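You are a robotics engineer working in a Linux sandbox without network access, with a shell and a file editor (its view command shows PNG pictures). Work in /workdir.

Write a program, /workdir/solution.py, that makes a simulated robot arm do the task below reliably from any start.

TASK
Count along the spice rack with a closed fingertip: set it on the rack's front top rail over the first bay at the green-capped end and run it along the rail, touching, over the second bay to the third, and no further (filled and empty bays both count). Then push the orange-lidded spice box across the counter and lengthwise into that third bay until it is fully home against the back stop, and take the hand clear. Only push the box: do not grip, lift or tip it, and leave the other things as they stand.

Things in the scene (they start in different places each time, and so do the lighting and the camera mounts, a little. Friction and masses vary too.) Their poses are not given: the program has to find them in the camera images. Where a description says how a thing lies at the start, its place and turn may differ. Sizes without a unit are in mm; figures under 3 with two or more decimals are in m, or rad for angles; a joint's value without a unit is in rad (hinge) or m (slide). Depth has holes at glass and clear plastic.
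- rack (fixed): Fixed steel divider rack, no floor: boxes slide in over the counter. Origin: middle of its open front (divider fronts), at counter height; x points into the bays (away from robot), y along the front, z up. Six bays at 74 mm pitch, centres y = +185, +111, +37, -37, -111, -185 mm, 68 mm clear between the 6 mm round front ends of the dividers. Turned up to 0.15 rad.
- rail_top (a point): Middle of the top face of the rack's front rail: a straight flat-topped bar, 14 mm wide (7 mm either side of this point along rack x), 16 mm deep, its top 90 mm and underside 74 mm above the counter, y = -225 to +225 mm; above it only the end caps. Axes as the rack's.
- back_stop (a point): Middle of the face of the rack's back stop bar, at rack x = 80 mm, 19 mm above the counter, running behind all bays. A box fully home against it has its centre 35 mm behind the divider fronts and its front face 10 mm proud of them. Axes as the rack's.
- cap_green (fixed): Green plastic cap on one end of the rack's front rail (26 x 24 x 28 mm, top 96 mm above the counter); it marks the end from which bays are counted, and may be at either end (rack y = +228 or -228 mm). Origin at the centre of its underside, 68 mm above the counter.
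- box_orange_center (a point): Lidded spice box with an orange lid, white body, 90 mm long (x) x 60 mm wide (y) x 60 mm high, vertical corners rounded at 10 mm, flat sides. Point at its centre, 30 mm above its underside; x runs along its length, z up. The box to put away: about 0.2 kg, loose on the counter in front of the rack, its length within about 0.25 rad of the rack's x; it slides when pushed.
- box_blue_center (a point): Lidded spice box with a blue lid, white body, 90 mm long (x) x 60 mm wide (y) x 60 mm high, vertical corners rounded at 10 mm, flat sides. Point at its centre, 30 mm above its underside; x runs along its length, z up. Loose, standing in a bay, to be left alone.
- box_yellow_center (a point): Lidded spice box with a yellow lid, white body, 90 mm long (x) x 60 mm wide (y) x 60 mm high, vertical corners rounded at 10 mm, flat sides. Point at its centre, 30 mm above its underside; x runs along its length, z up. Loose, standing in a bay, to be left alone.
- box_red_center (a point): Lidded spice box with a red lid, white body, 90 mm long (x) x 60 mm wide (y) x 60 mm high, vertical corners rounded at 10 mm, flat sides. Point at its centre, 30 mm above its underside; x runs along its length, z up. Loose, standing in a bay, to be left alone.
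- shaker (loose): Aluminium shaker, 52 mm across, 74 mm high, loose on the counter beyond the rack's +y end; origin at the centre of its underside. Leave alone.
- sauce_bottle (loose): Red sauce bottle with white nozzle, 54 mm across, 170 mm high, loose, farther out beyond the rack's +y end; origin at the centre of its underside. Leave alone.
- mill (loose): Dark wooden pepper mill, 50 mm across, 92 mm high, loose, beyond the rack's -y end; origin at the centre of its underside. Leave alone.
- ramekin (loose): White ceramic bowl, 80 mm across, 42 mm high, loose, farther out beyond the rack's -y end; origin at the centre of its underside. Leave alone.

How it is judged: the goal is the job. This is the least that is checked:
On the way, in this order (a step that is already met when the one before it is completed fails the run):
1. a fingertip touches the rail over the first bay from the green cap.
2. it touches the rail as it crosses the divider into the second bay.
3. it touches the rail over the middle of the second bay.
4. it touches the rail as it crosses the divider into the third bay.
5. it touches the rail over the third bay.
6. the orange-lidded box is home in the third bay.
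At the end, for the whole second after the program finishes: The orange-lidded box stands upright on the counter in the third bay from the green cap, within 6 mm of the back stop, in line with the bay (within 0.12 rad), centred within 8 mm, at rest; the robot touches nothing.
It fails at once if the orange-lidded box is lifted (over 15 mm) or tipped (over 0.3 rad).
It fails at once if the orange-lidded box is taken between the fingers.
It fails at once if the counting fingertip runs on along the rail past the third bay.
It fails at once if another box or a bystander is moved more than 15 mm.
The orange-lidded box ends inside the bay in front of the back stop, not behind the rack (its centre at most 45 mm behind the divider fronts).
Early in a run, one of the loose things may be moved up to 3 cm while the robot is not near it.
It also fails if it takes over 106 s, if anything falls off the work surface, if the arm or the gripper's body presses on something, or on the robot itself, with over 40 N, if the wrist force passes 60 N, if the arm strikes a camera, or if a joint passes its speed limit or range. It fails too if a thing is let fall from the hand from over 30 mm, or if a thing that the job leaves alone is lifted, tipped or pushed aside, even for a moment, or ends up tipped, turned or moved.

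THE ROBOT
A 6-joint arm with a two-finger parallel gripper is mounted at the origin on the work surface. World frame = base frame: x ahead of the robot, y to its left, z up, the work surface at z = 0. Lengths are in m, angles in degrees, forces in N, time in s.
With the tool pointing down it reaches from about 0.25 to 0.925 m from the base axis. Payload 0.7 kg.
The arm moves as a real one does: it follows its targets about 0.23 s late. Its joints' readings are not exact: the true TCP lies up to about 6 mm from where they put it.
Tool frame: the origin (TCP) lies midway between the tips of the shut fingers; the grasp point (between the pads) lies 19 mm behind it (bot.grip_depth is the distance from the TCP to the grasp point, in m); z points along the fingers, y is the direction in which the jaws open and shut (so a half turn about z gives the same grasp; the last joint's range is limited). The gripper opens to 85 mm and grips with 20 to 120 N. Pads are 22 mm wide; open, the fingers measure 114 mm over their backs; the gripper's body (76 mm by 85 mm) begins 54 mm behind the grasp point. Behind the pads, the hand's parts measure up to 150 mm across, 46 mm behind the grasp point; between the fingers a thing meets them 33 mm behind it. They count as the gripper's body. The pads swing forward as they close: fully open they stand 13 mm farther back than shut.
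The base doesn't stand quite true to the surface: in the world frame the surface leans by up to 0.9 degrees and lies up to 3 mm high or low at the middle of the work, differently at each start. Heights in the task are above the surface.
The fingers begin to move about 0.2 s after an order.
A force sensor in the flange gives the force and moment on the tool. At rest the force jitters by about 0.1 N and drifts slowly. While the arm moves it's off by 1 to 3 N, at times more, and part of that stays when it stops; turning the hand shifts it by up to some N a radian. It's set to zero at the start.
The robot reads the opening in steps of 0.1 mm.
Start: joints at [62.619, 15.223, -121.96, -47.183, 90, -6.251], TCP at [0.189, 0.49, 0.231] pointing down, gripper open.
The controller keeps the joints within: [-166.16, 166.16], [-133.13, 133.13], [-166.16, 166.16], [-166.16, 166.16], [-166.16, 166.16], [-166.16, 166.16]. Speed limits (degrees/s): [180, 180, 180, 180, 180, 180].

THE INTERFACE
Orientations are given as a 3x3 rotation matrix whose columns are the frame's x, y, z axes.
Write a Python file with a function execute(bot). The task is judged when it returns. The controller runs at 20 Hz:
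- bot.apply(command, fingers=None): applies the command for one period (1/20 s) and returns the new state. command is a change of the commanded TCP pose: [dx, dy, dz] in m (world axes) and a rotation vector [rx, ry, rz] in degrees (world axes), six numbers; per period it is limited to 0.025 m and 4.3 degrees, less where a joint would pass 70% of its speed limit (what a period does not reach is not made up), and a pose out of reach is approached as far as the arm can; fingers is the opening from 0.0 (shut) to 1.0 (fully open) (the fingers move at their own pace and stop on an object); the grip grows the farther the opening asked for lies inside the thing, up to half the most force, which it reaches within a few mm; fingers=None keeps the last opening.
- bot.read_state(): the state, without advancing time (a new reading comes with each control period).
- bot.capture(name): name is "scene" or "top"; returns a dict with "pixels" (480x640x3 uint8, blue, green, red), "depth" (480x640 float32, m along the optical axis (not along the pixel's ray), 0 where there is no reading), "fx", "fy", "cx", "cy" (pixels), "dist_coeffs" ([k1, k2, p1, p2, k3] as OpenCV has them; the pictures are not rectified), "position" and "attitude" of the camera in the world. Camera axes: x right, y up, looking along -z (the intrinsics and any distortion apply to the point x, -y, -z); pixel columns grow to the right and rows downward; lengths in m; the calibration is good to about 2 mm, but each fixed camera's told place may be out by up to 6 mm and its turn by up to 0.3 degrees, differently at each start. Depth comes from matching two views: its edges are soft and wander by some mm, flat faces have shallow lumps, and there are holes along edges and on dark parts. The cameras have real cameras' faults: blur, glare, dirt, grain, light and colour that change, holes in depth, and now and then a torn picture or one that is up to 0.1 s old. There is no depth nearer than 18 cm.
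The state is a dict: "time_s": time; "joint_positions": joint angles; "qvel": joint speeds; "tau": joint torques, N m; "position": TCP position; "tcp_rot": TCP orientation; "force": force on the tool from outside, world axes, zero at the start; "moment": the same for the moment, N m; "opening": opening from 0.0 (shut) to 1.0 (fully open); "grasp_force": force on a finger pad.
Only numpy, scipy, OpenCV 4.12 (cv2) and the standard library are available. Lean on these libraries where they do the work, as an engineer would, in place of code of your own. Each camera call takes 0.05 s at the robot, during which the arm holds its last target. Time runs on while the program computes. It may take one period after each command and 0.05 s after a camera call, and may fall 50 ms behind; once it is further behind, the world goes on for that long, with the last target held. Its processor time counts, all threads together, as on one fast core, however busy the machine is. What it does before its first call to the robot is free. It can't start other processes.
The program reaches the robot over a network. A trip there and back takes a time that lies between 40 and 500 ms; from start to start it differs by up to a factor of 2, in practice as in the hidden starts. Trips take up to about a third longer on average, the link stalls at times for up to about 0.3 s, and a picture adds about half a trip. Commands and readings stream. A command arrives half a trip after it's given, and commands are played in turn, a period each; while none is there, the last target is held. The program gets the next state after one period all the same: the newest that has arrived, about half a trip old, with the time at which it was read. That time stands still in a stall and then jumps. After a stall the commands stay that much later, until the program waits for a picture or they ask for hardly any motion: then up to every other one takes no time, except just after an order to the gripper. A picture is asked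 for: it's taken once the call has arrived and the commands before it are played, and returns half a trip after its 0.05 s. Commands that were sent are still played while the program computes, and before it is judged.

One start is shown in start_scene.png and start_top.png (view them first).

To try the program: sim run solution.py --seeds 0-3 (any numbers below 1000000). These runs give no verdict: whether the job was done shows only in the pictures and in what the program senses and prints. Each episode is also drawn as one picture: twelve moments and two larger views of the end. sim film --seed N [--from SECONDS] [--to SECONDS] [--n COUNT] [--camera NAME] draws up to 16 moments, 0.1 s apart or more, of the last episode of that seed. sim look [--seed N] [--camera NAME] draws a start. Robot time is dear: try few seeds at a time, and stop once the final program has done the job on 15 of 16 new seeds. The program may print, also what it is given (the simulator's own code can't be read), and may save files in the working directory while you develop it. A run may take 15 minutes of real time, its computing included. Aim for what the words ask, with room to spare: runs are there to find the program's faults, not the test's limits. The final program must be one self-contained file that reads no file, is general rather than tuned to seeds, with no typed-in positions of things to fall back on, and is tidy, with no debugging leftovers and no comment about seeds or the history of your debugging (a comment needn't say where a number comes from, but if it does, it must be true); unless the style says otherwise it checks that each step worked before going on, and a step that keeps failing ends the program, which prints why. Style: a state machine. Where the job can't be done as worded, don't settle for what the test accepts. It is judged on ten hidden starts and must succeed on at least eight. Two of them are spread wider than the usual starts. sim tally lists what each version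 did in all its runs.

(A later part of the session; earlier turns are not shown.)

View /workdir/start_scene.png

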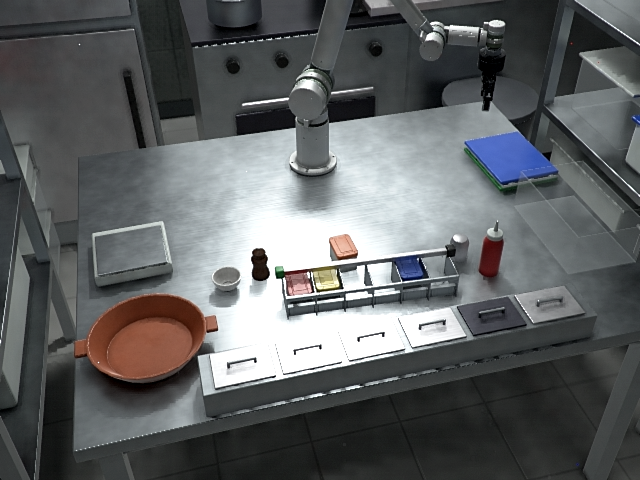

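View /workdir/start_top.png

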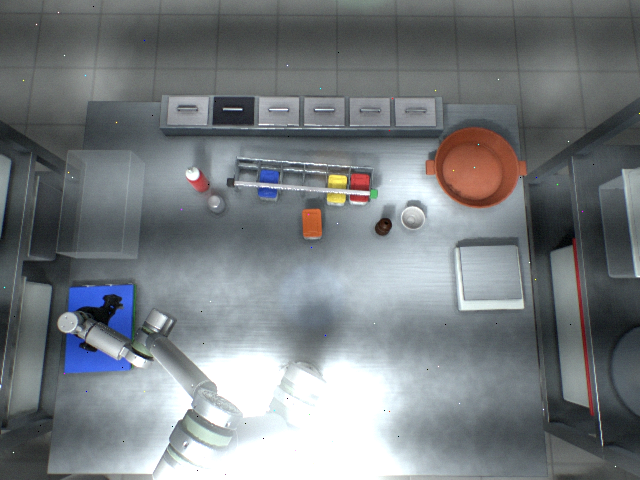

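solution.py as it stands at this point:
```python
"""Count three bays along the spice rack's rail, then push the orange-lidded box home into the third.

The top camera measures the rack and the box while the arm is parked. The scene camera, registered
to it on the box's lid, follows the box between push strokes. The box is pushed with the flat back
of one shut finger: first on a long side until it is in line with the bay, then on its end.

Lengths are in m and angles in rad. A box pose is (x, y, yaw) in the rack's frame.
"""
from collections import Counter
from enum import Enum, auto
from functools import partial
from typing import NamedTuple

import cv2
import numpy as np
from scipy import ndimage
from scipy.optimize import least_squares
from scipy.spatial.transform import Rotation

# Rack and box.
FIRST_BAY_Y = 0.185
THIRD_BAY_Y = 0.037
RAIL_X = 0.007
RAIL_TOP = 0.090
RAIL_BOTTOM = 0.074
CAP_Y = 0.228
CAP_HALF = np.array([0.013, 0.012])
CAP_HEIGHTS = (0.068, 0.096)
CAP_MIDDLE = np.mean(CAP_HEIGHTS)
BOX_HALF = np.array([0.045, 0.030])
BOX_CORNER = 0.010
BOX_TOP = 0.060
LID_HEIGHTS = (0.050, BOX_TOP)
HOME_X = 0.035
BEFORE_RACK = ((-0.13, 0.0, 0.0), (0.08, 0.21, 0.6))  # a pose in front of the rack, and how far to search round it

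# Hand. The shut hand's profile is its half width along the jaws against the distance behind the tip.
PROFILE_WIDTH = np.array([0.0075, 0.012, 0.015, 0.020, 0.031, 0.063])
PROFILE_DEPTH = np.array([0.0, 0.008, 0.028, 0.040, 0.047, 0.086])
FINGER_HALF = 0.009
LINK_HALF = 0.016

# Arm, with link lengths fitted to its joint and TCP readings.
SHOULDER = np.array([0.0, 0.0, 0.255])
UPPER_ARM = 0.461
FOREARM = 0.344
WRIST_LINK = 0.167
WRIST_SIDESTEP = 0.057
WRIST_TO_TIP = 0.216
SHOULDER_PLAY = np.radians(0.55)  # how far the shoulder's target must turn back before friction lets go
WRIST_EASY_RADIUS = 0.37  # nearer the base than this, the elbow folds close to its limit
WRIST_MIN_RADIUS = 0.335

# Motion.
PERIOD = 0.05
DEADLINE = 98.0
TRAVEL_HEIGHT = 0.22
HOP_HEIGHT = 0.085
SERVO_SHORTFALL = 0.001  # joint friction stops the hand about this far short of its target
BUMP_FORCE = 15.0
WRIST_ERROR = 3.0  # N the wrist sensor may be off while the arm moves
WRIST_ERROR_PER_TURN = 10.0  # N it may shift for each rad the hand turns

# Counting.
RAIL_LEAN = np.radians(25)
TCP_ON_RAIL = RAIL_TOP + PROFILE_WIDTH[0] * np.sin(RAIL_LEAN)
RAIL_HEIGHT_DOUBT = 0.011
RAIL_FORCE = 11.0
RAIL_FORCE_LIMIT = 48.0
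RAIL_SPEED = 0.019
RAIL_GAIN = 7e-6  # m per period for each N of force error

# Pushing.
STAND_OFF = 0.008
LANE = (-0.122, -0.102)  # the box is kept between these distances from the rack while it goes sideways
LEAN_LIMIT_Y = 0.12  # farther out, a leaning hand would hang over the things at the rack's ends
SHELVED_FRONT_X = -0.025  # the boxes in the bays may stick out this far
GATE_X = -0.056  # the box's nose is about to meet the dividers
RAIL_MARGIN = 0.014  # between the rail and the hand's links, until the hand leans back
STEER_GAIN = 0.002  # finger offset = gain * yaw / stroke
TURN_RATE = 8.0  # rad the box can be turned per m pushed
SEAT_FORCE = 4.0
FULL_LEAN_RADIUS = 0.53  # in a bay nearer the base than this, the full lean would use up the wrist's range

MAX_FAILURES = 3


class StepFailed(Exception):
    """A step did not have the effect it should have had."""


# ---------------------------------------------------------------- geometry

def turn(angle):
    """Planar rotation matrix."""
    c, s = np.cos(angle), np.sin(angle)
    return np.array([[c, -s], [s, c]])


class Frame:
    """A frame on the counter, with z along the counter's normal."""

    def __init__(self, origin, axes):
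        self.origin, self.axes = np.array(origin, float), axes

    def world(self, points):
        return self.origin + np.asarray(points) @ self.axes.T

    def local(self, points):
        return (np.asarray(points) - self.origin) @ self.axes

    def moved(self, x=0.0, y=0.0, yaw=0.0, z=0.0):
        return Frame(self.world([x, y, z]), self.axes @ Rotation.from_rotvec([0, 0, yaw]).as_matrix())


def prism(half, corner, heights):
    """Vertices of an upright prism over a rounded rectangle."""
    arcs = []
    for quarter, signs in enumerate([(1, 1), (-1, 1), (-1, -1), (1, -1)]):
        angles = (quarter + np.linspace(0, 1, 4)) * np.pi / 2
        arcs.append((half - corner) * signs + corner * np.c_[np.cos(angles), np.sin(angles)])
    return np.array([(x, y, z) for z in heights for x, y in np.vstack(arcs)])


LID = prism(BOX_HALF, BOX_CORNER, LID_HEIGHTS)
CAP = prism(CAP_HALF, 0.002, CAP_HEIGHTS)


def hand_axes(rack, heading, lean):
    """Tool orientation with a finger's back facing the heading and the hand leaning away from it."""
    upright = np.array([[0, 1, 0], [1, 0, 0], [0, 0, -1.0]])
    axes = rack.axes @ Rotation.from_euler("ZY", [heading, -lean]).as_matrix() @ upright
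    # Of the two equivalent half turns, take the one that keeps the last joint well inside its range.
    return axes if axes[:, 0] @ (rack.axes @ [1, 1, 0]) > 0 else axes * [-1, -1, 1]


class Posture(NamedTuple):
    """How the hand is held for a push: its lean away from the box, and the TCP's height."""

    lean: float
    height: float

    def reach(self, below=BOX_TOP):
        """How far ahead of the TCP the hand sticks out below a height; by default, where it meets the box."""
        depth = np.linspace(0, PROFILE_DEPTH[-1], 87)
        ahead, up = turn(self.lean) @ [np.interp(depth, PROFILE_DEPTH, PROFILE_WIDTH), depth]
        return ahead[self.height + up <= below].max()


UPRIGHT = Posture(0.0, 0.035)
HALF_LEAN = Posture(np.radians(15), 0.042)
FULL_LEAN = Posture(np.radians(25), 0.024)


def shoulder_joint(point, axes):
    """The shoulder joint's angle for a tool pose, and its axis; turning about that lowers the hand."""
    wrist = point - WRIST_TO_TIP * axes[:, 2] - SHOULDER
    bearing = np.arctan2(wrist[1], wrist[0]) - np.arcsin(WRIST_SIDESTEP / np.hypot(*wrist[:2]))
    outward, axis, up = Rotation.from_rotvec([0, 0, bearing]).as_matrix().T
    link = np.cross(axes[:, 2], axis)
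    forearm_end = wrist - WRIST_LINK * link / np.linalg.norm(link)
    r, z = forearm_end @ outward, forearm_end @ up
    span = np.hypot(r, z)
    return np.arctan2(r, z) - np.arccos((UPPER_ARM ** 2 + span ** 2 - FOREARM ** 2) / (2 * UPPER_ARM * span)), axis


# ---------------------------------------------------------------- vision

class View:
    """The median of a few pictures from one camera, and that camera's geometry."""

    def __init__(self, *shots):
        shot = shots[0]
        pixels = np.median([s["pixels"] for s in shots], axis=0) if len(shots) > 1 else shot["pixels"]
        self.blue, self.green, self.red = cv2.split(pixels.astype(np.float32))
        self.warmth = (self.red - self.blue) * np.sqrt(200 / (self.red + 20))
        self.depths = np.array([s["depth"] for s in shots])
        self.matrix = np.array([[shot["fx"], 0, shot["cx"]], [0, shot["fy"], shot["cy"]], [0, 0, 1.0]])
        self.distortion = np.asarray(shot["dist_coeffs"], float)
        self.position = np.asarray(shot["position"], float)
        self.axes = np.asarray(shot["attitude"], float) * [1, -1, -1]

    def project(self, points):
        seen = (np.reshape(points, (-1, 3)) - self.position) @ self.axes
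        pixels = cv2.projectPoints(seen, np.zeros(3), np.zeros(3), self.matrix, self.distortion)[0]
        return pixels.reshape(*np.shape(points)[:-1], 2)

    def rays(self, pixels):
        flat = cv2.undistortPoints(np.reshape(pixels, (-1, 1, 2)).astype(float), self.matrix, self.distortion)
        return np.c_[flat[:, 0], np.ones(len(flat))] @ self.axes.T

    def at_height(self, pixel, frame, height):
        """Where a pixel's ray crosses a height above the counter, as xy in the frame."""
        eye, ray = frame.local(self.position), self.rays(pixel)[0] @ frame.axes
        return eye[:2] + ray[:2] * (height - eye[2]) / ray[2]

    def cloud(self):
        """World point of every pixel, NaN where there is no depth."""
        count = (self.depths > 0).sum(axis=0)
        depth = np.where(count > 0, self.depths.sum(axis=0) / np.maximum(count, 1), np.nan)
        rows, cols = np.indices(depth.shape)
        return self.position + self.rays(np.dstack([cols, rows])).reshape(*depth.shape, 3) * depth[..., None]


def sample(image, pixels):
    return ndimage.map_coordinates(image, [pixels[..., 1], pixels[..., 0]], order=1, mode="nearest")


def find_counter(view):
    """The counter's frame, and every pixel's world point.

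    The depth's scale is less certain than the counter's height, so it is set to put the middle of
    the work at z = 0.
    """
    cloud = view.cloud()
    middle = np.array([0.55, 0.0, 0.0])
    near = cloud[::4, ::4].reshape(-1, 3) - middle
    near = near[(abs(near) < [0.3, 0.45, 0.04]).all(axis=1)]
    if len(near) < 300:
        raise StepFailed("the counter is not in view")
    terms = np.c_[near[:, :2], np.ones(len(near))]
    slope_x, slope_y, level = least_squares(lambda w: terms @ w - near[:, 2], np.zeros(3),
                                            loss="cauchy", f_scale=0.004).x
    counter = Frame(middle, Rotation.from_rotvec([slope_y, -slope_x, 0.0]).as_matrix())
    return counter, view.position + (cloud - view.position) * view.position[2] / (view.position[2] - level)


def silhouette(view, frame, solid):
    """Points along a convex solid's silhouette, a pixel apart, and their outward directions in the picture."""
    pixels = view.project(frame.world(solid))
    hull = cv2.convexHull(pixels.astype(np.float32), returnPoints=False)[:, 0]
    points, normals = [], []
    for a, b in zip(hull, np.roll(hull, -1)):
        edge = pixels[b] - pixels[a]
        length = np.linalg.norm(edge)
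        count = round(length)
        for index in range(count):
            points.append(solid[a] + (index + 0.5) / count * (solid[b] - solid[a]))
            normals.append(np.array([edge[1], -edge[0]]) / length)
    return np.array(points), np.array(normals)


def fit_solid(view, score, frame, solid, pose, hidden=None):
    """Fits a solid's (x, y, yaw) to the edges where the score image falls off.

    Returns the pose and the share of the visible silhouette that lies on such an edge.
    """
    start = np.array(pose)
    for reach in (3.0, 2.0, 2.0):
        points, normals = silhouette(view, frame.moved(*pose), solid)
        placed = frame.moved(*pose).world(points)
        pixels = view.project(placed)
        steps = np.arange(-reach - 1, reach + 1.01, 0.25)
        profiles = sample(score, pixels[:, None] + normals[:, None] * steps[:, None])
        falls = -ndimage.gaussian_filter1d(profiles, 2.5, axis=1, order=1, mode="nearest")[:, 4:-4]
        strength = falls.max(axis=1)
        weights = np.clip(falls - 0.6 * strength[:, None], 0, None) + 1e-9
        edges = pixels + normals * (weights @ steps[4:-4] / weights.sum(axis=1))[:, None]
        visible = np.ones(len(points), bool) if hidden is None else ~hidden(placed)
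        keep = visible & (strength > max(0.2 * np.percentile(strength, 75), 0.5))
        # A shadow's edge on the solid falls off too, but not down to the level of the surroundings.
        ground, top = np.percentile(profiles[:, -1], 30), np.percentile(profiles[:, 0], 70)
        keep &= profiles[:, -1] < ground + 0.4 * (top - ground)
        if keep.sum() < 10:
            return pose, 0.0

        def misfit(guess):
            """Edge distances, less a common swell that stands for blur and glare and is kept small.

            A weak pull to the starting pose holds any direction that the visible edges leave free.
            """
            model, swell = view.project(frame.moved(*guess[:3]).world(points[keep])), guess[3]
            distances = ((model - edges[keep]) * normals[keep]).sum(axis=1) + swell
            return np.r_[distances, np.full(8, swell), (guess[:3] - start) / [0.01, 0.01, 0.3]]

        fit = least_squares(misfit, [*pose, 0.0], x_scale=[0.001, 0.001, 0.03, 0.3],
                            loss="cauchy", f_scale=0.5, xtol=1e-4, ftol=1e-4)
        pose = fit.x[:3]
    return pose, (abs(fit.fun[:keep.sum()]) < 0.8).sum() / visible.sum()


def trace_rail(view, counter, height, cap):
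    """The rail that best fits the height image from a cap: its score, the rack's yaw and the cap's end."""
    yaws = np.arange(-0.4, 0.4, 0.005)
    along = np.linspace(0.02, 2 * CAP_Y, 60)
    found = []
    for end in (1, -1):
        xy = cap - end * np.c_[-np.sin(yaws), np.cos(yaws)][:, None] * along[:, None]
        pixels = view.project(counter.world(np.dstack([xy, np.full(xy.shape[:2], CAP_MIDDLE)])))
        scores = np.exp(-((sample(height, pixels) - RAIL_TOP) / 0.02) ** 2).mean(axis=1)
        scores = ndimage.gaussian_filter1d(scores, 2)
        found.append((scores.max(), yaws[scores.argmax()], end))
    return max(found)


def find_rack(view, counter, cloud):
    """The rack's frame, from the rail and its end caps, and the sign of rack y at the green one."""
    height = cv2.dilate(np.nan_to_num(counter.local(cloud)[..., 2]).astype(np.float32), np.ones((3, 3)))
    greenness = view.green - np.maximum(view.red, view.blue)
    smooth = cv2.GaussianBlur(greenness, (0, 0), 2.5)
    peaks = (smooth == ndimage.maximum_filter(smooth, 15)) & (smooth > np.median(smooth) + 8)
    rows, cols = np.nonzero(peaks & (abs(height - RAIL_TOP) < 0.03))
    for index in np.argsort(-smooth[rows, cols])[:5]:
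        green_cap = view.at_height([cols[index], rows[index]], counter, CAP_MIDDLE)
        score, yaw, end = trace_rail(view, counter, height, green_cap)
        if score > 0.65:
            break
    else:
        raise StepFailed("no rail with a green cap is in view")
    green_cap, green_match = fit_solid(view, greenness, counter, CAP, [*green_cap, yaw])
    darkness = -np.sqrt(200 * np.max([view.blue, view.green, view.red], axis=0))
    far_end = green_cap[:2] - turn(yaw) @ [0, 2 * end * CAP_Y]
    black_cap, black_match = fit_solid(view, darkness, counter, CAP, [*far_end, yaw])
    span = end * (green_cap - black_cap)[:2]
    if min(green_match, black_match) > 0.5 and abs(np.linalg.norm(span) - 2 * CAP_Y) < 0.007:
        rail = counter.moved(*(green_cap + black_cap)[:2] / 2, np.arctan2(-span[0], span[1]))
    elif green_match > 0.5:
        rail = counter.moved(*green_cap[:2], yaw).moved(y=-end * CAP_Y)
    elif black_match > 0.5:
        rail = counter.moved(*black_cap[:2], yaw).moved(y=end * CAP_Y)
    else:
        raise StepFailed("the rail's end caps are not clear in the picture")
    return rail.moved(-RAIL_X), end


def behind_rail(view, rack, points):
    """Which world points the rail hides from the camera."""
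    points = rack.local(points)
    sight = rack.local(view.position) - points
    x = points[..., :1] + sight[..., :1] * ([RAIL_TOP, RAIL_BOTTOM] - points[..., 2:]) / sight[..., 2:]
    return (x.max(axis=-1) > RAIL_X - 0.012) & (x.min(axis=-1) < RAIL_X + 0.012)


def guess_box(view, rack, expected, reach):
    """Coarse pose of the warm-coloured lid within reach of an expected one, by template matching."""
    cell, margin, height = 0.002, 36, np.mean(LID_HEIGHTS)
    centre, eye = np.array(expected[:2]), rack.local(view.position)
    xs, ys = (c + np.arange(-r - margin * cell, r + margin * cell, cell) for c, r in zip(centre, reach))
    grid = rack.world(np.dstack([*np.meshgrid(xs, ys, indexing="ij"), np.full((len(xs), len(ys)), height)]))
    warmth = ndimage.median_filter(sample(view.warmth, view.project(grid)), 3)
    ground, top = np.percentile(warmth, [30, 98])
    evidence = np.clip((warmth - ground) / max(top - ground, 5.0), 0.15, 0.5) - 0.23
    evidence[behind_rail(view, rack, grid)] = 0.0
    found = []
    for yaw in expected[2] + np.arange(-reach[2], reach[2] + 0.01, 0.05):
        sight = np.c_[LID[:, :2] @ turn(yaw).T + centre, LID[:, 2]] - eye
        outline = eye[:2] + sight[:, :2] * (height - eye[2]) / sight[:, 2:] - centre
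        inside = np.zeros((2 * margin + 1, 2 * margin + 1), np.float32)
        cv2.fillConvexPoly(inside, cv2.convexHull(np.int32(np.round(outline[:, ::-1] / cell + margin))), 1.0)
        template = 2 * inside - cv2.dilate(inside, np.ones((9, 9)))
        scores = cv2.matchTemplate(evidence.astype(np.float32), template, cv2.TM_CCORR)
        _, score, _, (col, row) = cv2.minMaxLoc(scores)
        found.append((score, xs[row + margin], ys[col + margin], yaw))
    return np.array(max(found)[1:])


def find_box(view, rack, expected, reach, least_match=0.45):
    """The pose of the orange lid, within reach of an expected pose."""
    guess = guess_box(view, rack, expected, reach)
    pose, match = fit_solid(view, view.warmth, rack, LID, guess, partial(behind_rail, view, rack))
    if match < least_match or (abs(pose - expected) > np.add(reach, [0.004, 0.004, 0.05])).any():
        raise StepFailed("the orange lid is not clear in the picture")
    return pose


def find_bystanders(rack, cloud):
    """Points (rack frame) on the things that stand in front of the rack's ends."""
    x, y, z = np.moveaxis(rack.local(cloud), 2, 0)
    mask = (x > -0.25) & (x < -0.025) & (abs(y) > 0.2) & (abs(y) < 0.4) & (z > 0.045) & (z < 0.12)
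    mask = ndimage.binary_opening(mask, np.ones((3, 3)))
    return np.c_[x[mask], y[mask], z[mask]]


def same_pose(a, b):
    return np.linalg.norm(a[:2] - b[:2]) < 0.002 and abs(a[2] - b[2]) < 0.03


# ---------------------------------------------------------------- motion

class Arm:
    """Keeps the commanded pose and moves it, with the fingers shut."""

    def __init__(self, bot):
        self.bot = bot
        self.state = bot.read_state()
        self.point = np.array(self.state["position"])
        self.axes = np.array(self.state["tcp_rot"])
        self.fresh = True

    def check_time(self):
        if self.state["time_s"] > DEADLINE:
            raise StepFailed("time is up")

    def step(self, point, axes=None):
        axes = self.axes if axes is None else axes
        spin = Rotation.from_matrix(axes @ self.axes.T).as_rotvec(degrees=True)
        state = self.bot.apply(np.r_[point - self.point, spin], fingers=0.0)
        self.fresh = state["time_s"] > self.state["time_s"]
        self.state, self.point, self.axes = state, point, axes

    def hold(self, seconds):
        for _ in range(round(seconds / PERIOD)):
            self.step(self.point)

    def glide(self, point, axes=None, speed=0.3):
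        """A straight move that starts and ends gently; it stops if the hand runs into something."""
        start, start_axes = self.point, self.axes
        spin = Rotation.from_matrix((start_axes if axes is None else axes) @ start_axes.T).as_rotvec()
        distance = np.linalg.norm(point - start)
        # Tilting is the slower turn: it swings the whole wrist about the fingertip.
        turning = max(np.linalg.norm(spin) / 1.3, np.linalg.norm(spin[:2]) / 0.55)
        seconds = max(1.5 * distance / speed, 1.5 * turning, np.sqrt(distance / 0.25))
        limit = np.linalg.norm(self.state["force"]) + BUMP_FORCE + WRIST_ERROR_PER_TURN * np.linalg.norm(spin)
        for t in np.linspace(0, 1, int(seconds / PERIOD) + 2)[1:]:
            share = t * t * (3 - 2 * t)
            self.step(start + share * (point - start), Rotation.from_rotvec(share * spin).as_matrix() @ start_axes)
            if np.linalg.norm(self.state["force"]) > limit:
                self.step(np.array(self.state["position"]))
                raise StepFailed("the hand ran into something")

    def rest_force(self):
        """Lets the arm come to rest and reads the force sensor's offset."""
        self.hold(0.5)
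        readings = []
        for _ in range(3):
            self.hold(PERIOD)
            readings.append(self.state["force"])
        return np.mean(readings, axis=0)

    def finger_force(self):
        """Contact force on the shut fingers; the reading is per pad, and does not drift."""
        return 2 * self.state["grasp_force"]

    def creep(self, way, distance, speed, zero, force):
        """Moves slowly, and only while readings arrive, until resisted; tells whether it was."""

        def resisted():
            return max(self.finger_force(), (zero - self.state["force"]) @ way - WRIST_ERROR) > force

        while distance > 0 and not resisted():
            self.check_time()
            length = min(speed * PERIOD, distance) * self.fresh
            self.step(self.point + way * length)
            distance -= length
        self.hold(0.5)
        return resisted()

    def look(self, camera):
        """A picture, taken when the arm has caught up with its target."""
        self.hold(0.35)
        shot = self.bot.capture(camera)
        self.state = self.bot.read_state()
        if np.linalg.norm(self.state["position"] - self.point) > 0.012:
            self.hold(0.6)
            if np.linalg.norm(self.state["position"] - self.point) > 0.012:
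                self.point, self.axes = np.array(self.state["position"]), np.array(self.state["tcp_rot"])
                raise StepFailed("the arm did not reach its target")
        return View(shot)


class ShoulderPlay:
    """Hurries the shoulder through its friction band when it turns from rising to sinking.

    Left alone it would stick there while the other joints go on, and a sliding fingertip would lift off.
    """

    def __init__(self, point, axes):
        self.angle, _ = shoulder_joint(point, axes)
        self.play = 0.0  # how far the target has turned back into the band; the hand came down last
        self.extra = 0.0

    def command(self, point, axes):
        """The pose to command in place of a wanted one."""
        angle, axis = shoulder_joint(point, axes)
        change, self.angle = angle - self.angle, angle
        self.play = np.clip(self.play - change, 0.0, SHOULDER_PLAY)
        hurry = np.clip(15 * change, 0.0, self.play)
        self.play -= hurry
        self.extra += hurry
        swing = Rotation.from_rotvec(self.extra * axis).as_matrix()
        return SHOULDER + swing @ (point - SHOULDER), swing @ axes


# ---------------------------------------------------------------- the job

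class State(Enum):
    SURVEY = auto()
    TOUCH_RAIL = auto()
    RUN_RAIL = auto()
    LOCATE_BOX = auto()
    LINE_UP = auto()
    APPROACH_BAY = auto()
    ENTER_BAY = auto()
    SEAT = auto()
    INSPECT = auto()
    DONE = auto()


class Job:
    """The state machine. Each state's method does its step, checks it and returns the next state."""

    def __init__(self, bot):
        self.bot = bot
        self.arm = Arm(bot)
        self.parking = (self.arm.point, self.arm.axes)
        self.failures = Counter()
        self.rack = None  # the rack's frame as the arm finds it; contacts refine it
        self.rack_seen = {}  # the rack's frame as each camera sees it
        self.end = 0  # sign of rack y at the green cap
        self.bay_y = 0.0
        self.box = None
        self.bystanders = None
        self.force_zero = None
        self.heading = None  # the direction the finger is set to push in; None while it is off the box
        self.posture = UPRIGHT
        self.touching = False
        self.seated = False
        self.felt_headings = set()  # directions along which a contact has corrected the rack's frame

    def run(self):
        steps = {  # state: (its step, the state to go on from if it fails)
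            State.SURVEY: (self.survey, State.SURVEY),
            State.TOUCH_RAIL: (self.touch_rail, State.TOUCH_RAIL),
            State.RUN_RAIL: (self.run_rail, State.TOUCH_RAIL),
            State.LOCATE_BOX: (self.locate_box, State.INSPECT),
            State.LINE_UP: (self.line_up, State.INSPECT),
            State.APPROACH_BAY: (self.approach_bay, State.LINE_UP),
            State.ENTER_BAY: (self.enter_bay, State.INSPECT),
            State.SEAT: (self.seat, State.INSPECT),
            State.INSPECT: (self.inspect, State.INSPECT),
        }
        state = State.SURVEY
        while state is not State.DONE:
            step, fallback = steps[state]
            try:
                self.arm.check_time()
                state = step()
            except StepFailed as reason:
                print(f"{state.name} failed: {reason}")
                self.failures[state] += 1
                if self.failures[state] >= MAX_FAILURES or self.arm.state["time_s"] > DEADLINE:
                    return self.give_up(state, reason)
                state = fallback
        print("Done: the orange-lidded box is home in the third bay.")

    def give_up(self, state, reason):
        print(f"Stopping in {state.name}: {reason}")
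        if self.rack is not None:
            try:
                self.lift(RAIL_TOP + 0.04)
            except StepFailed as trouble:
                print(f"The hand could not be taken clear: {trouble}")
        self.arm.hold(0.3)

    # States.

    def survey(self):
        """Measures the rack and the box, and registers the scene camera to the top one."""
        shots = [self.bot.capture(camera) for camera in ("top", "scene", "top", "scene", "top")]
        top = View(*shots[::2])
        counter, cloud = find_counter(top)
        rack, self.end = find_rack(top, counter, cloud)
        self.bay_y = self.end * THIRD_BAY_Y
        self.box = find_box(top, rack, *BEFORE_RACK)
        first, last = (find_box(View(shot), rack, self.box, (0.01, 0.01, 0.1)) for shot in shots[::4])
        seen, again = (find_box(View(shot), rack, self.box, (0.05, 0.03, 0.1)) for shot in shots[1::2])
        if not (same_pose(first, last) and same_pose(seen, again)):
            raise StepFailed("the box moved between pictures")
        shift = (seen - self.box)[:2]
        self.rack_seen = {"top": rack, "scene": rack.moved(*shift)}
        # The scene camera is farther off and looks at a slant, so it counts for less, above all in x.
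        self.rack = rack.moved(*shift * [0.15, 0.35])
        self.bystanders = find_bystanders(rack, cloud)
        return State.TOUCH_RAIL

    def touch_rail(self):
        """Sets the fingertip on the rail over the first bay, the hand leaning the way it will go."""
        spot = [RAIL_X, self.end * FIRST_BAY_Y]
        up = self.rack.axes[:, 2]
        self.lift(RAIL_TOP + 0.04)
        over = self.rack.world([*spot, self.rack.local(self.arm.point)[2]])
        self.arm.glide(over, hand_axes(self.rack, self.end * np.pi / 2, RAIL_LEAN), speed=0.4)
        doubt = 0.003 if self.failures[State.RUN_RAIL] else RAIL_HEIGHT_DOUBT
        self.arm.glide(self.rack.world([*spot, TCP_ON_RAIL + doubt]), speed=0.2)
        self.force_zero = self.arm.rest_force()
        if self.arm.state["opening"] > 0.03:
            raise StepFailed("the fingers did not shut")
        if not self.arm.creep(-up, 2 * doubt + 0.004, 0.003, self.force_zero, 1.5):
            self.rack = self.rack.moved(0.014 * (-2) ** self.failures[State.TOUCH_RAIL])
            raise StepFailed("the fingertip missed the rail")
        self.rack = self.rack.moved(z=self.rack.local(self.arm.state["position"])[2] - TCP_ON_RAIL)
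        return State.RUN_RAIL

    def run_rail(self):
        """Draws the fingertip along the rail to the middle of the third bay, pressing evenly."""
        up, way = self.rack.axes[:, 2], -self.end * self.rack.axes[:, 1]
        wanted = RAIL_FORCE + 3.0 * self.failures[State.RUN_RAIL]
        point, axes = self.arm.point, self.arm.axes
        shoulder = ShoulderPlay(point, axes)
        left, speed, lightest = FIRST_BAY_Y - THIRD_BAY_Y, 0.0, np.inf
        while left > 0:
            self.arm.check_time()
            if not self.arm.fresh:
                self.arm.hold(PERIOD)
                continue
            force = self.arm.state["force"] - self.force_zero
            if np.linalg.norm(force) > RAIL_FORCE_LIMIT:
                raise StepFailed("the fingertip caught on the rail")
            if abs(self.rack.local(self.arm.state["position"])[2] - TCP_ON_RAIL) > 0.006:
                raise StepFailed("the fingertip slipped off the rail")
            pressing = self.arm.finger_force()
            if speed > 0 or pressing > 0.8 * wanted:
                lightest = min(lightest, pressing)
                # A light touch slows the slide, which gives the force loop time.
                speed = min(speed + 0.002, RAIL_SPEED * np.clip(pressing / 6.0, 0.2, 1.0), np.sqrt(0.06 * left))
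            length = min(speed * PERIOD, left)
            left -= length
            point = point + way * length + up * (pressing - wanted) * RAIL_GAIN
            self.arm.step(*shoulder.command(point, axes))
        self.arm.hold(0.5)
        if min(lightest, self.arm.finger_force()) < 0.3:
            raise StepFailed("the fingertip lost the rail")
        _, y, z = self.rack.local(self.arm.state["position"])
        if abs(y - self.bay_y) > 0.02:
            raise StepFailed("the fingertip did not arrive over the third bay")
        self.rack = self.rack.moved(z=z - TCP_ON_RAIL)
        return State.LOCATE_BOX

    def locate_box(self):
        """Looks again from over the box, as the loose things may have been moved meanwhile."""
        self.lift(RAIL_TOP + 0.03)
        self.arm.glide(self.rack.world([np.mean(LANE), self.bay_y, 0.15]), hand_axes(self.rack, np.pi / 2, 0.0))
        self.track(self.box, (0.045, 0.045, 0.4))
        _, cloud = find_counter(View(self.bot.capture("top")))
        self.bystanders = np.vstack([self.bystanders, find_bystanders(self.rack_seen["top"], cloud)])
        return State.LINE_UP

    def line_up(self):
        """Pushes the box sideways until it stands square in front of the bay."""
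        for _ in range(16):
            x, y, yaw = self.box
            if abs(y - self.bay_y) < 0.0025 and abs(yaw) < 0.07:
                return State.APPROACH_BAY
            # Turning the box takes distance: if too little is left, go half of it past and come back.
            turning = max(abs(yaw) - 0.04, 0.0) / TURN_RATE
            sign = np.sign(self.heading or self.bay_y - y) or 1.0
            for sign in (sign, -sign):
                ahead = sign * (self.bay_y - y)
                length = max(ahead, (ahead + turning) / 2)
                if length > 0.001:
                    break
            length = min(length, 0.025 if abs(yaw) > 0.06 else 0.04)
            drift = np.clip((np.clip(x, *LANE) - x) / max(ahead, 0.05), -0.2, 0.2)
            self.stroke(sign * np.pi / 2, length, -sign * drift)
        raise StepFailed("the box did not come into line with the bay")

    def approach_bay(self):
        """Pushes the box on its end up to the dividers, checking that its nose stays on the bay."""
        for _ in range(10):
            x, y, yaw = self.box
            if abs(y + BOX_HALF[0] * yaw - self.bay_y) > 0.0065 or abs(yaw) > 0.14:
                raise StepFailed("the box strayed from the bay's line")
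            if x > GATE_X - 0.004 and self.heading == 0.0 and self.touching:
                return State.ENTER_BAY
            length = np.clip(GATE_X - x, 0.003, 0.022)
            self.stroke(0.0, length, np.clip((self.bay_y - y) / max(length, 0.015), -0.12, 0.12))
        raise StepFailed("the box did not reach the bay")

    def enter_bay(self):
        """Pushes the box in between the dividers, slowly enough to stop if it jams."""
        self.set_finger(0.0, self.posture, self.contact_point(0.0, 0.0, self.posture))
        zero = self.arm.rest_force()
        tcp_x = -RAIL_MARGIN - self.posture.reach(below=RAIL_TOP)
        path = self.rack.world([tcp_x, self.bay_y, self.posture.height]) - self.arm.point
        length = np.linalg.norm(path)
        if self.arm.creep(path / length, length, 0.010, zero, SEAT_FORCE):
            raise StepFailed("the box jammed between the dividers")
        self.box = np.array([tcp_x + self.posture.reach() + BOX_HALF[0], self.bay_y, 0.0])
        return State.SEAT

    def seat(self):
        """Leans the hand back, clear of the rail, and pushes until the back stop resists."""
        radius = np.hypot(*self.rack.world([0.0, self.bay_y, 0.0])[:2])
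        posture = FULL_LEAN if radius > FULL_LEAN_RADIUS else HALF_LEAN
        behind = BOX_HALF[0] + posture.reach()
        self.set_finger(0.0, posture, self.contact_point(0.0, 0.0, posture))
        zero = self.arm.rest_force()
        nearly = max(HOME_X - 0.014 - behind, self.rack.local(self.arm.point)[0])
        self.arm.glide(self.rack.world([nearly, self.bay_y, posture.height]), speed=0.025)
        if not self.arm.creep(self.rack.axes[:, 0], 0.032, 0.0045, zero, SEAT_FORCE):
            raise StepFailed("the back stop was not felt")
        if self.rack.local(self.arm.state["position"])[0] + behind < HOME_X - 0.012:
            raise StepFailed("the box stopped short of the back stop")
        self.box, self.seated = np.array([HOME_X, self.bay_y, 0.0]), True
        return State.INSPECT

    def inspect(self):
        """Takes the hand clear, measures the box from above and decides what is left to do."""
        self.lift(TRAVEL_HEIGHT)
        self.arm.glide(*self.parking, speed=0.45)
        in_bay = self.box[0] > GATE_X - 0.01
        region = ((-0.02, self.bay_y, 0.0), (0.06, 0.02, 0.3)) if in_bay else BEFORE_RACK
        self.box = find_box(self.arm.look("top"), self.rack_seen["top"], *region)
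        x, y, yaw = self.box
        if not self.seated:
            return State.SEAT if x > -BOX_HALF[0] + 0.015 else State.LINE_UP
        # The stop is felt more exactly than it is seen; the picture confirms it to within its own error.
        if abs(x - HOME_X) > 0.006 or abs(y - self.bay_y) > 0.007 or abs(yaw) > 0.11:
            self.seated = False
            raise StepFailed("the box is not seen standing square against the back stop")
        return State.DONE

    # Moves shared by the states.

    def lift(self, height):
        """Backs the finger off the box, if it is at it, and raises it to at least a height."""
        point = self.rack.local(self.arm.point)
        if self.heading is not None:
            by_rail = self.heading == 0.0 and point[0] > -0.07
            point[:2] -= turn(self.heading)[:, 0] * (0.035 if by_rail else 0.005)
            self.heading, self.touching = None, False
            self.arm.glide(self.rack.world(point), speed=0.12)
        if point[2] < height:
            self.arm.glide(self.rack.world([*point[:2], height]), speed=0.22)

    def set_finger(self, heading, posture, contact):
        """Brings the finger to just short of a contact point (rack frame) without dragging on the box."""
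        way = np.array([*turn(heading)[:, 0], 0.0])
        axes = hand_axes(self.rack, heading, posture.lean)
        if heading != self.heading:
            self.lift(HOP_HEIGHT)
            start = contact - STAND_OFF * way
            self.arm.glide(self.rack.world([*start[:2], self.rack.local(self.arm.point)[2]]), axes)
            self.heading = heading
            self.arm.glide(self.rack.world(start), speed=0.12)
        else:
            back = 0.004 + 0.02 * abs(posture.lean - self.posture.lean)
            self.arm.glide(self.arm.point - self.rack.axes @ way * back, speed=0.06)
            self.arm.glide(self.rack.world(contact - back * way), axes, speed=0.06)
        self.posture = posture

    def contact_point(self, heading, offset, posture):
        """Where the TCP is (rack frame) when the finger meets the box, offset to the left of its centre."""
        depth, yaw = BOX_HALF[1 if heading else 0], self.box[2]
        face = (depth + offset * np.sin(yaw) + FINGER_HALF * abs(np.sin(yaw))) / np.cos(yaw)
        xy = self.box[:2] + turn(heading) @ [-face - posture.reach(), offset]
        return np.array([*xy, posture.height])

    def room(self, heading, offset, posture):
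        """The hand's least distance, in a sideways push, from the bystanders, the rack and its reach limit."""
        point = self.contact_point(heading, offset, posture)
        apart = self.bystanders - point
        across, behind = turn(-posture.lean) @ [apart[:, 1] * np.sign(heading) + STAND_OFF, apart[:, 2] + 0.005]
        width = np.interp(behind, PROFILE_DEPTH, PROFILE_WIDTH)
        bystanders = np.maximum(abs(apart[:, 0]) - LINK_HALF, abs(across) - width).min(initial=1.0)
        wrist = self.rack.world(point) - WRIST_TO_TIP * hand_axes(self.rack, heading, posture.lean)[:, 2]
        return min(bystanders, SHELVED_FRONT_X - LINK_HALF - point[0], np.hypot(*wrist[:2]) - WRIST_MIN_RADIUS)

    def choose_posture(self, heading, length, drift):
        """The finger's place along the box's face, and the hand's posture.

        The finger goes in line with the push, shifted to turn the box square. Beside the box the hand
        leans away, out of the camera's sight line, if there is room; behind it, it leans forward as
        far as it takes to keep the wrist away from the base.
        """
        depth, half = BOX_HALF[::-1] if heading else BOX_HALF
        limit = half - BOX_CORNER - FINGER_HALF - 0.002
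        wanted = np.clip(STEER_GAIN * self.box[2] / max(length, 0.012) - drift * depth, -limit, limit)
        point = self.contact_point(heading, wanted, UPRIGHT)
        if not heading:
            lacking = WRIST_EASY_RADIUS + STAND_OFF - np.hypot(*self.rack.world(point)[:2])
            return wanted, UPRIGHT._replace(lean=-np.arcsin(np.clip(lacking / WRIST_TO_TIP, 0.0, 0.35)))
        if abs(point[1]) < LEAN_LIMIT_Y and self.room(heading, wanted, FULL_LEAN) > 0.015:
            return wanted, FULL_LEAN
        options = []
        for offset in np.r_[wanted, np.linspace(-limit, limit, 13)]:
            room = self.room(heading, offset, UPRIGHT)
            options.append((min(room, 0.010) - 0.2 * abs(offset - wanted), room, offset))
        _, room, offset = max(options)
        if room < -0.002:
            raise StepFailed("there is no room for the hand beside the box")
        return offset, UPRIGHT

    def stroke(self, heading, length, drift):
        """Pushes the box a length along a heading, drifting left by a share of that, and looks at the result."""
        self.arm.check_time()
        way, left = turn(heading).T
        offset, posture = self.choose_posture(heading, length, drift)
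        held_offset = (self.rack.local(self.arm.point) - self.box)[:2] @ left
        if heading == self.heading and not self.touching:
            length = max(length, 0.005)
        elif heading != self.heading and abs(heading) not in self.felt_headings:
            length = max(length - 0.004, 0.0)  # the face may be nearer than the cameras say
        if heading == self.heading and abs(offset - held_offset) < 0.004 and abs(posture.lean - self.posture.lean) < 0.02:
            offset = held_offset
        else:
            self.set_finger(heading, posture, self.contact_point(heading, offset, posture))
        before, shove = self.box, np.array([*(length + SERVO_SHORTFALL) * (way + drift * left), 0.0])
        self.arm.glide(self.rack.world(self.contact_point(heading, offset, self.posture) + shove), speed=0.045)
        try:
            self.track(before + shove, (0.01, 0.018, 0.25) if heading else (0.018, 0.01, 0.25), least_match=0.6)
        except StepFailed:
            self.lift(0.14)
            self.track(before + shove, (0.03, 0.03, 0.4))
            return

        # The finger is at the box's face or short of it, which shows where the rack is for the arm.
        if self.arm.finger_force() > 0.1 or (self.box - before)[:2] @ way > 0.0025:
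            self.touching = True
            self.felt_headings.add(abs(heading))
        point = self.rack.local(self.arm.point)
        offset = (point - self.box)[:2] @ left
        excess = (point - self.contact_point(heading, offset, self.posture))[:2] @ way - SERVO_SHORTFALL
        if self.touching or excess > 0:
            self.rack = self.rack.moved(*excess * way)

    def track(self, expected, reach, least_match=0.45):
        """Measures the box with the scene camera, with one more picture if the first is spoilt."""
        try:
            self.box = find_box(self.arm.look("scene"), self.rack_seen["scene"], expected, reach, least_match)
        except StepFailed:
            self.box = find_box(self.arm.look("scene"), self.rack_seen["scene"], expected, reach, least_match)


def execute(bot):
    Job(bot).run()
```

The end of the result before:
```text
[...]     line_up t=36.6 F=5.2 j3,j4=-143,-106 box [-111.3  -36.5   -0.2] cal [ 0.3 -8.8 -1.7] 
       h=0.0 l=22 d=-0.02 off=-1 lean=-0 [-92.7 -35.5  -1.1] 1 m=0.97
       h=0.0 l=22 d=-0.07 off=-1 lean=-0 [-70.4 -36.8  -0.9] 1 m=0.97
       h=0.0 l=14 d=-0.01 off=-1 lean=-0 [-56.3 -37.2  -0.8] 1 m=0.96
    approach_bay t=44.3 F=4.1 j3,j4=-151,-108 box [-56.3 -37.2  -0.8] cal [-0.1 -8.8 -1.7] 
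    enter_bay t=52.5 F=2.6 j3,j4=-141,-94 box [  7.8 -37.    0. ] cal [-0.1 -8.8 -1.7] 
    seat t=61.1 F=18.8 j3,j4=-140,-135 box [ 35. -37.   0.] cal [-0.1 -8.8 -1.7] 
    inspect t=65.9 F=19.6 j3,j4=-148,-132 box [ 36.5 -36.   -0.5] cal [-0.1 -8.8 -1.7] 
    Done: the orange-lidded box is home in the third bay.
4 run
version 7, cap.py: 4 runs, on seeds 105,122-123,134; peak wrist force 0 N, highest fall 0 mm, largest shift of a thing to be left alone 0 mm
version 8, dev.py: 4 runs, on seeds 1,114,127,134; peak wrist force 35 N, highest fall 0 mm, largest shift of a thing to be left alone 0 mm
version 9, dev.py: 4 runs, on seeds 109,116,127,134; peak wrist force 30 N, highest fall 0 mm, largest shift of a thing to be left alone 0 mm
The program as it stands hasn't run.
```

```bash
cd /workdir; mk(){ cat solution.py devtail.py > $1; cat >> $1; }
mk devA.py <<'E'
def INJECT(job):
    s=1 if job.box[2]>0 else -1
    job.rack=job.rack.moved(.011*s,-.009*s)
E
mk devB.py <<'E'
def INJECT(job):
    # leave the box in line with the bay but turned, and near the rack; then start over with no calibration
    lu=job.line_up;first=job.rack_seen['top'];cp=job.choose_posture
    def line_up():
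        r=lu()
        if not hasattr(job,'once'):
            job.once=1;job.stroke(0.0,.02,0.)
            job.choose_posture=lambda h,l,d:(-.022,FULL_LEAN);job.stroke(np.pi/2,.02,0.);job.stroke(-np.pi/2,.02,0.);job.choose_posture=cp
            job.lift(.12);job.felt_headings.clear();print('--- disturbed');r=lu()
        return r
    job.line_up=line_up
    for c in job.__class__.__mro__: pass
_run=Job.run
def run(self):
    orig=self.line_up;hold=[orig]
    self.line_up=lambda:hold[0]()
    outer=self.line_up;sv=self.survey
    def survey():
        self.line_up=orig;r=sv();hold[0]=self.line_up;return r
    self.survey=survey;_run(self)
Job.run=run
E
mk devC.py <<'E'
def INJECT(job):
    tr=job.track;n=[0]
    def track(*a,**k):
        n[0]+=1
        if n[0]==3: raise StepFailed('injected')
        return tr(*a,**k)
    job.track=track;cr=job.arm.creep;m=[0]
    def creep(way,d,v,z,f):
        if v==.010 and not m[0]: m[0]=1;cr(way,.04,v,z,f);return True
        return cr(way,d,v,z,f)
    job.arm.creep=creep;sp=ShoulderPlay.command;k=[0]
    def command(s,*a):
        k[0]+=1
        if k[0]==80: raise StepFailed('injected')
        return sp(s,*a)
    ShoulderPlay.command=command
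E
sim run devA.py --seeds 100,113 | grep -v drawn; sim run devB.py --seeds 117 | grep -v drawn; sim run devC.py --seeds 119 | grep -v drawn
```

```text
seed 100: ran (63.09 s, 0.35 s of it while the program computed)
  peaks (forces smoothed over 0.04 s; joint_speed as a share of its limit): {'wrist_N': 21.22, 'joint_speed': 0.35}
  printed:
    rack [565.7  57.3  -0.4] -7.4 end 1 scene [ 2.7 14.1]
    survey t=0.0 F=0.0 j3,j4=-122,-47 box [-103.9  -23.1  -11. ] cal [-10.6  14.    0. ] 
    touch_rail t=12.3 F=13.5 j3,j4=-126,-79 box [-103.9  -23.1  -11. ] cal [-10.6  14.   -5.4] 
    run_rail t=21.1 F=20.7 j3,j4=-124,-79 box [-103.9  -23.1  -11. ] cal [-10.6  14.   -5.5] fz 9.5 7.0..14.4
    locate_box t=23.4 F=17.1 j3,j4=-136,-76 box [-104.   -23.1  -11.1] cal [-10.6  14.   -5.5] 
       h=1.6 l=25 d=-0.00 off=-19 lean=25 [-107.3   -2.6   -6.1] 1 m=0.85
       h=1.6 l=25 d=-0.00 off=-12 lean=25 [-110.4   22.5   -3.6] 1 m=0.87
       h=1.6 l=14 d=-0.00 off=-13 lean=25 [-111.3   36.8   -1.4] 1 m=0.87
    line_up t=32.3 F=4.8 j3,j4=-143,-101 box [-111.3   36.8   -1.4] cal [-10.6  10.8  -5.5] 
       h=0.0 l=22 d=0.01 off=-2 lean=-0 [-102.3   36.7   -1.2] 1 m=0.96
       h=0.0 l=22 d=0.01 off=-2 lean=-0 [-80.5  36.7  -1.1] 1 m=1.00
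       h=0.0 l=22 d=0.01 off=-2 lean=-0 [-58.3  36.5  -2.2] 1 m=0.98
    approach_bay t=40.4 F=4.8 j3,j4=-151,-105 box [-58.3  36.5  -2.2] cal [-1.4 10.8 -5.5] 
    enter_bay t=48.9 F=1.7 j3,j4=-140,-93 box [ 7.8 37.   0. ] cal [-1.4 10.8 -5.5] 
    seat t=57.3 F=20.6 j3,j4=-139,-135 box [35. 37.  0.] cal [-1.4 10.8 -5.5] 
    inspect t=61.6 F=21.9 j3,j4=-140,-132 box [35.9 35.2 -1. ] cal [-1.4 10.8 -5.5] 
    Done: the orange-lidded box is home in the third bay.
seed 113: stopped at 25.59 s: the force at the wrist passed 60 N (25.59 s, 0.22 s of it while the program computed)
  peaks (forces smoothed over 0.04 s; joint_speed as a share of its limit): {'wrist_N': 62.5, 'joint_speed': 0.26}
  printed:
    rack [594.  -60.9  -0.2] 1.7 end -1 scene [-17.   -2.7]
    survey t=0.0 F=0.0 j3,j4=-122,-47 box [-107.    37.2   13.8] cal [ 8.4 -9.9  0. ] 
    touch_rail t=13.0 F=6.9 j3,j4=-138,-77 box [-107.    37.2   13.8] cal [ 8.4 -9.9 -5.2] 
    run_rail t=25.1 F=13.6 j3,j4=-111,-78 box [-107.    37.2   13.8] cal [ 8.4 -9.9 -5.2] fz 4.6 3.2..8.9
    RUN_RAIL failed: the fingertip slipped off the rail
    touch_rail t=25.4 F=13.9 j3,j4=-111,-78 box [-107.    37.2   13.8] cal [ 8.4 -9.9 -5.2] 
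2 run
seed 117: ran (94.89 s, 0.36 s of it while the program computed)
  peaks (forces smoothed over 0.04 s; joint_speed as a share of its limit): {'wrist_N': 19.68, 'joint_speed': 0.47}
  printed:
    rack [ 532.2 -123.    -1.5] -2.5 end -1 scene [-8.5 -2.1]
    survey t=0.0 F=0.0 j3,j4=-122,-47 box [-120.1   58.     7.5] cal [-1.3 -0.7  0. ] 
    touch_rail t=12.4 F=17.4 j3,j4=-144,-86 box [-120.1   58.     7.5] cal [-1.3 -0.7 -2.7] 
    run_rail t=21.2 F=23.9 j3,j4=-126,-86 box [-120.1   58.     7.5] cal [-1.3 -0.7 -2.7] fz 9.8 4.4..14.1
    locate_box t=23.5 F=20.6 j3,j4=-139,-82 box [-120.3   58.1    8.4] cal [-1.3 -0.7 -2.7] 
       h=-1.6 l=25 d=0.00 off=14 lean=25 [-122.9   44.4    4.2] 1 m=1.00
       h=-1.6 l=25 d=0.01 off=8 lean=25 [-124.5   19.4   -1. ] 1 m=0.99
       h=-1.6 l=40 d=0.04 off=-1 lean=25 [-124.   -21.1    0. ] 1 m=0.91
       h=-1.6 l=16 d=0.04 off=-1 lean=25 [-123.3  -37.    -0.4] 1 m=0.93
    line_up t=34.6 F=8.0 j3,j4=-149,-117 box [-123.3  -37.    -0.4] cal [-1.3 -4.8 -2.7] 
       h=0.0 l=20 d=0.00 off=-1 lean=-0 [-110.1  -36.8   -1.1] 1 m=0.91
       h=1.6 l=20 d=0.00 off=-24 lean=25 [-112.6  -22.1    8.1] 1 m=0.85
       h=-1.6 l=20 d=0.00 off=-24 lean=25 [-110.5  -37.5   15.9] 1 m=0.98
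    --- disturbed
       h=1.6 l=15 d=-0.00 off=25 lean=25 [-109.3  -33.    13.6] 1 m=1.00
       h=1.6 l=10 d=-0.00 off=28 lean=25 [-106.1  -25.     8.4] 1 m=0.98
       h=-1.6 l=13 d=0.00 off=25 lean=25 [-107.8  -29.7    2.6] 1 m=1.00
       h=-1.6 l=7 d=0.00 off=9 lean=25 [-109.7  -36.5    1.4] 1 m=0.98
    line_up t=64.0 F=8.1 j3,j4=-150,-110 box [-109.7  -36.5    1.4] cal [ 1.7 -5.5 -2.7] 
       h=0.0 l=22 d=-0.02 off=4 lean=-0 [-92.7 -37.2  -0.8] 1 m=0.90
       h=0.0 l=22 d=0.01 off=-2 lean=-0 [-70.5 -36.6  -0.1] 1 m=0.94
       h=0.0 l=15 d=-0.02 off=-3 lean=-0 [-56.2 -36.4   0.4] 1 m=0.84
    approach_bay t=72.1 F=7.5 j3,j4=-154,-112 box [-56.2 -36.4   0.4] cal [ 2.4 -5.5 -2.7] 
    enter_bay t=80.4 F=2.1 j3,j4=-144,-96 box [  7.8 -37.    0. ] cal [ 2.4 -5.5 -2.7] 
    seat t=88.5 F=18.2 j3,j4=-143,-138 box [ 35. -37.   0.] cal [ 2.4 -5.5 -2.7] 
    inspect t=93.4 F=18.7 j3,j4=-154,-135 box [ 33.7 -38.3  -2. ] cal [ 2.4 -5.5 -2.7] 
    Done: the orange-lidded box is home in the third bay.
1 run
seed 119: ran (78.73 s, 0.33 s of it while the program computed)
  peaks (forces smoothed over 0.04 s; joint_speed as a share of its limit): {'wrist_N': 21.53, 'joint_speed': 0.37}
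  printed:
    rack [590.4  21.3   0.3] -6.1 end 1 scene [-11.9  -7.7]
    survey t=0.0 F=0.0 j3,j4=-122,-47 box [-102.4  -15.8    9.9] cal [-1.8 -2.7 -0. ] 
    touch_rail t=12.6 F=16.2 j3,j4=-127,-74 box [-102.4  -15.8    9.9] cal [-1.8 -2.7 -5.7] 
    run_rail t=16.5 F=17.1 j3,j4=-117,-74 box [-102.4  -15.8    9.9] cal [-1.8 -2.7 -5.7] fz 11.0 7.1..14.9
    RUN_RAIL failed: injected
    touch_rail t=20.6 F=16.1 j3,j4=-117,-74 box [-102.4  -15.8    9.9] cal [-1.8 -2.7 -5.7] 
    run_rail t=30.0 F=18.6 j3,j4=-118,-74 box [-102.4  -15.8    9.9] cal [-1.8 -2.7 -5.4] fz 10.6 7.4..15.7
    locate_box t=32.3 F=17.6 j3,j4=-133,-68 box [-102.4  -15.9    9.5] cal [-1.8 -2.7 -5.4] 
       h=1.6 l=25 d=-0.00 off=19 lean=25 [-96.6   5.   -1.2] 1 m=0.96
       h=1.6 l=32 d=0.11 off=-4 lean=25 [-99.3  35.9  -1.3] 0 m=1.00
    line_up t=41.2 F=6.6 j3,j4=-139,-90 box [-99.3  35.9  -1.3] cal [-1.8 -7.  -5.4] 
       h=0.0 l=22 d=0.05 off=-4 lean=-0 [-82.2  36.8   0.3] 1 m=1.00
       h=0.0 l=22 d=0.01 off=-1 lean=-0 [-60.1  37.7  -0.7] 1 m=1.00
       h=0.0 l=4 d=-0.05 off=0 lean=-0 [-54.9  36.6  -0.2] 1 m=1.00
    approach_bay t=49.2 F=4.9 j3,j4=-146,-100 box [-54.9  36.6  -0.2] cal [-2.4 -7.  -5.4] 
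    enter_bay t=54.6 F=2.0 j3,j4=-138,-91 box [-54.9  36.6  -0.2] cal [-2.4 -7.  -5.4] 
    ENTER_BAY failed: the box jammed between the dividers
    inspect t=58.6 F=2.2 j3,j4=-134,-85 box [-20.9  36.3  -0.5] cal [-2.4 -7.  -5.4] 
    seat t=72.7 F=22.1 j3,j4=-144,-139 box [35. 37.  0.] cal [-2.4 -7.  -5.4] 
    inspect t=77.2 F=23.2 j3,j4=-141,-131 box [36.9 34.8 -0.3] cal [-2.4 -7.  -5.4] 
    Done: the orange-lidded box is home in the third bay.
1 run
```

```bash
cd /workdir; python3 - <<'E'
s=open('solution.py').read()
def R(a,b):
    global s
    assert s.count(a)==1,a
    s=s.replace(a,b)
R("""        # The scene camera is farther off and looks at a slant, so it counts for less, above all in x.
        self.rack = rack.moved(*shift * [0.15, 0.35])
""","""        # The arm aims between the two cameras; the scene camera looks along x, so it counts for less there.
        self.rack = rack.moved(*shift * [0.3, 0.5])
""")
R("""            if np.linalg.norm(force) > RAIL_FORCE_LIMIT:
                raise StepFailed("the fingertip caught on the rail")
            if abs(self.rack.local(self.arm.state["position"])[2] - TCP_ON_RAIL) > 0.006:
                raise StepFailed("the fingertip slipped off the rail")
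""","""            if np.linalg.norm(force) > RAIL_FORCE_LIMIT:
                self.arm.give_way(force)
                raise StepFailed("the fingertip caught on the rail")
            if self.rack.local(self.arm.state["position"])[2] < TCP_ON_RAIL - 0.003:
                # The rail's edge pushes a slipping fingertip away from the rail's middle.
                self.arm.give_way(force)
                self.rack = self.rack.moved(-0.012 * np.sign(force @ self.rack.axes[:, 0]))
                raise StepFailed("the fingertip slipped off the rail")
""")
R("""    def rest_force(self):""","""    def give_way(self, force):
        \"\"\"Yields to a contact force, so that a wedged finger is free before it is lifted.\"\"\"
        self.glide(self.state["position"] + 0.008 * force / np.linalg.norm(force), speed=0.025)
        self.hold(0.4)

    def rest_force(self):""")
R("doubt = 0.003 if","doubt = 0.005 if")
open('solution.py','w').write(s)
E
cat solution.py devtail.py > devA.py; cat >> devA.py <<'E'
def INJECT(job):
    job.rack=job.rack_seen['top'].moved(.0084,-.0099)
    gw=job.arm.give_way
    def g(f): print('give way',f@job.rack.axes,job.rack.local(job.arm.state['position'])*1e3,job.rack.local(job.arm.point)*1e3);gw(f)
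    job.arm.give_way=g
E
sim run devA.py --seeds 113 | grep -v drawn
```

```text
seed 113: ran (77.9 s, 0.34 s of it while the program computed)
  peaks (forces smoothed over 0.04 s; joint_speed as a share of its limit): {'wrist_N': 21.7, 'joint_speed': 0.46}
  printed:
    rack [591.5 -61.3  -0.2] 1.7 end -1 scene [-17.   -2.7]
    survey t=0.0 F=0.0 j3,j4=-122,-47 box [-107.    37.2   13.8] cal [ 8.4 -9.9 -0. ] 
    touch_rail t=12.9 F=6.7 j3,j4=-138,-77 box [-107.    37.2   13.8] cal [ 8.4 -9.9 -5.1] 
    give way [7.3 0.6 8.8] [   8.4 -185.3   90.2] [   7. -185.   87.]
    run_rail t=21.9 F=13.0 j3,j4=-110,-78 box [-107.    37.2   13.8] cal [-3.6 -9.9 -5.1] fz 4.4 0.0..8.3
    RUN_RAIL failed: the fingertip slipped off the rail
    touch_rail t=25.6 F=10.4 j3,j4=-113,-79 box [-107.    37.2   13.8] cal [-3.6 -9.9 -2.6] 
    run_rail t=35.4 F=23.3 j3,j4=-117,-79 box [-107.    37.2   13.8] cal [-3.6 -9.9 -2.6] fz 8.7 7.1..14.9
    locate_box t=37.6 F=23.1 j3,j4=-132,-75 box [-106.9   37.2   13.6] cal [-3.6 -9.9 -2.6] 
       h=-1.6 l=25 d=0.00 off=27 lean=25 [-114.9   15.4    0. ] 1 m=1.00
       h=-1.6 l=40 d=0.00 off=3 lean=25 [-117.4  -24.2   -2.3] 1 m=0.96
       h=-1.6 l=13 d=0.00 off=-7 lean=25 [-117.1  -37.    -0.8] 1 m=0.95
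    line_up t=47.2 F=14.5 j3,j4=-139,-102 box [-117.1  -37.    -0.8] cal [-3.6 -1.7 -2.6] 
       h=0.0 l=22 d=-0.00 off=-1 lean=-0 [-90.9 -37.   -0.7] 1 m=1.00
       h=0.0 l=22 d=-0.00 off=-1 lean=-0 [-68.9 -37.1  -0.8] 1 m=1.00
       h=0.0 l=13 d=0.01 off=-1 lean=-0 [-55.7 -37.3  -2. ] 1 m=1.00
    approach_bay t=54.6 F=3.0 j3,j4=-148,-105 box [-55.7 -37.3  -2. ] cal [-11.8  -1.7  -2.6] 
    enter_bay t=62.8 F=3.0 j3,j4=-138,-91 box [  7.8 -37.    0. ] cal [-11.8  -1.7  -2.6] 
    seat t=71.7 F=18.9 j3,j4=-138,-132 box [ 35. -37.   0.] cal [-11.8  -1.7  -2.6] 
    inspect t=76.4 F=19.3 j3,j4=-148,-129 box [ 37.5 -35.8  -0. ] cal [-11.8  -1.7  -2.6] 
    Done: the orange-lidded box is home in the third bay.
1 run
```

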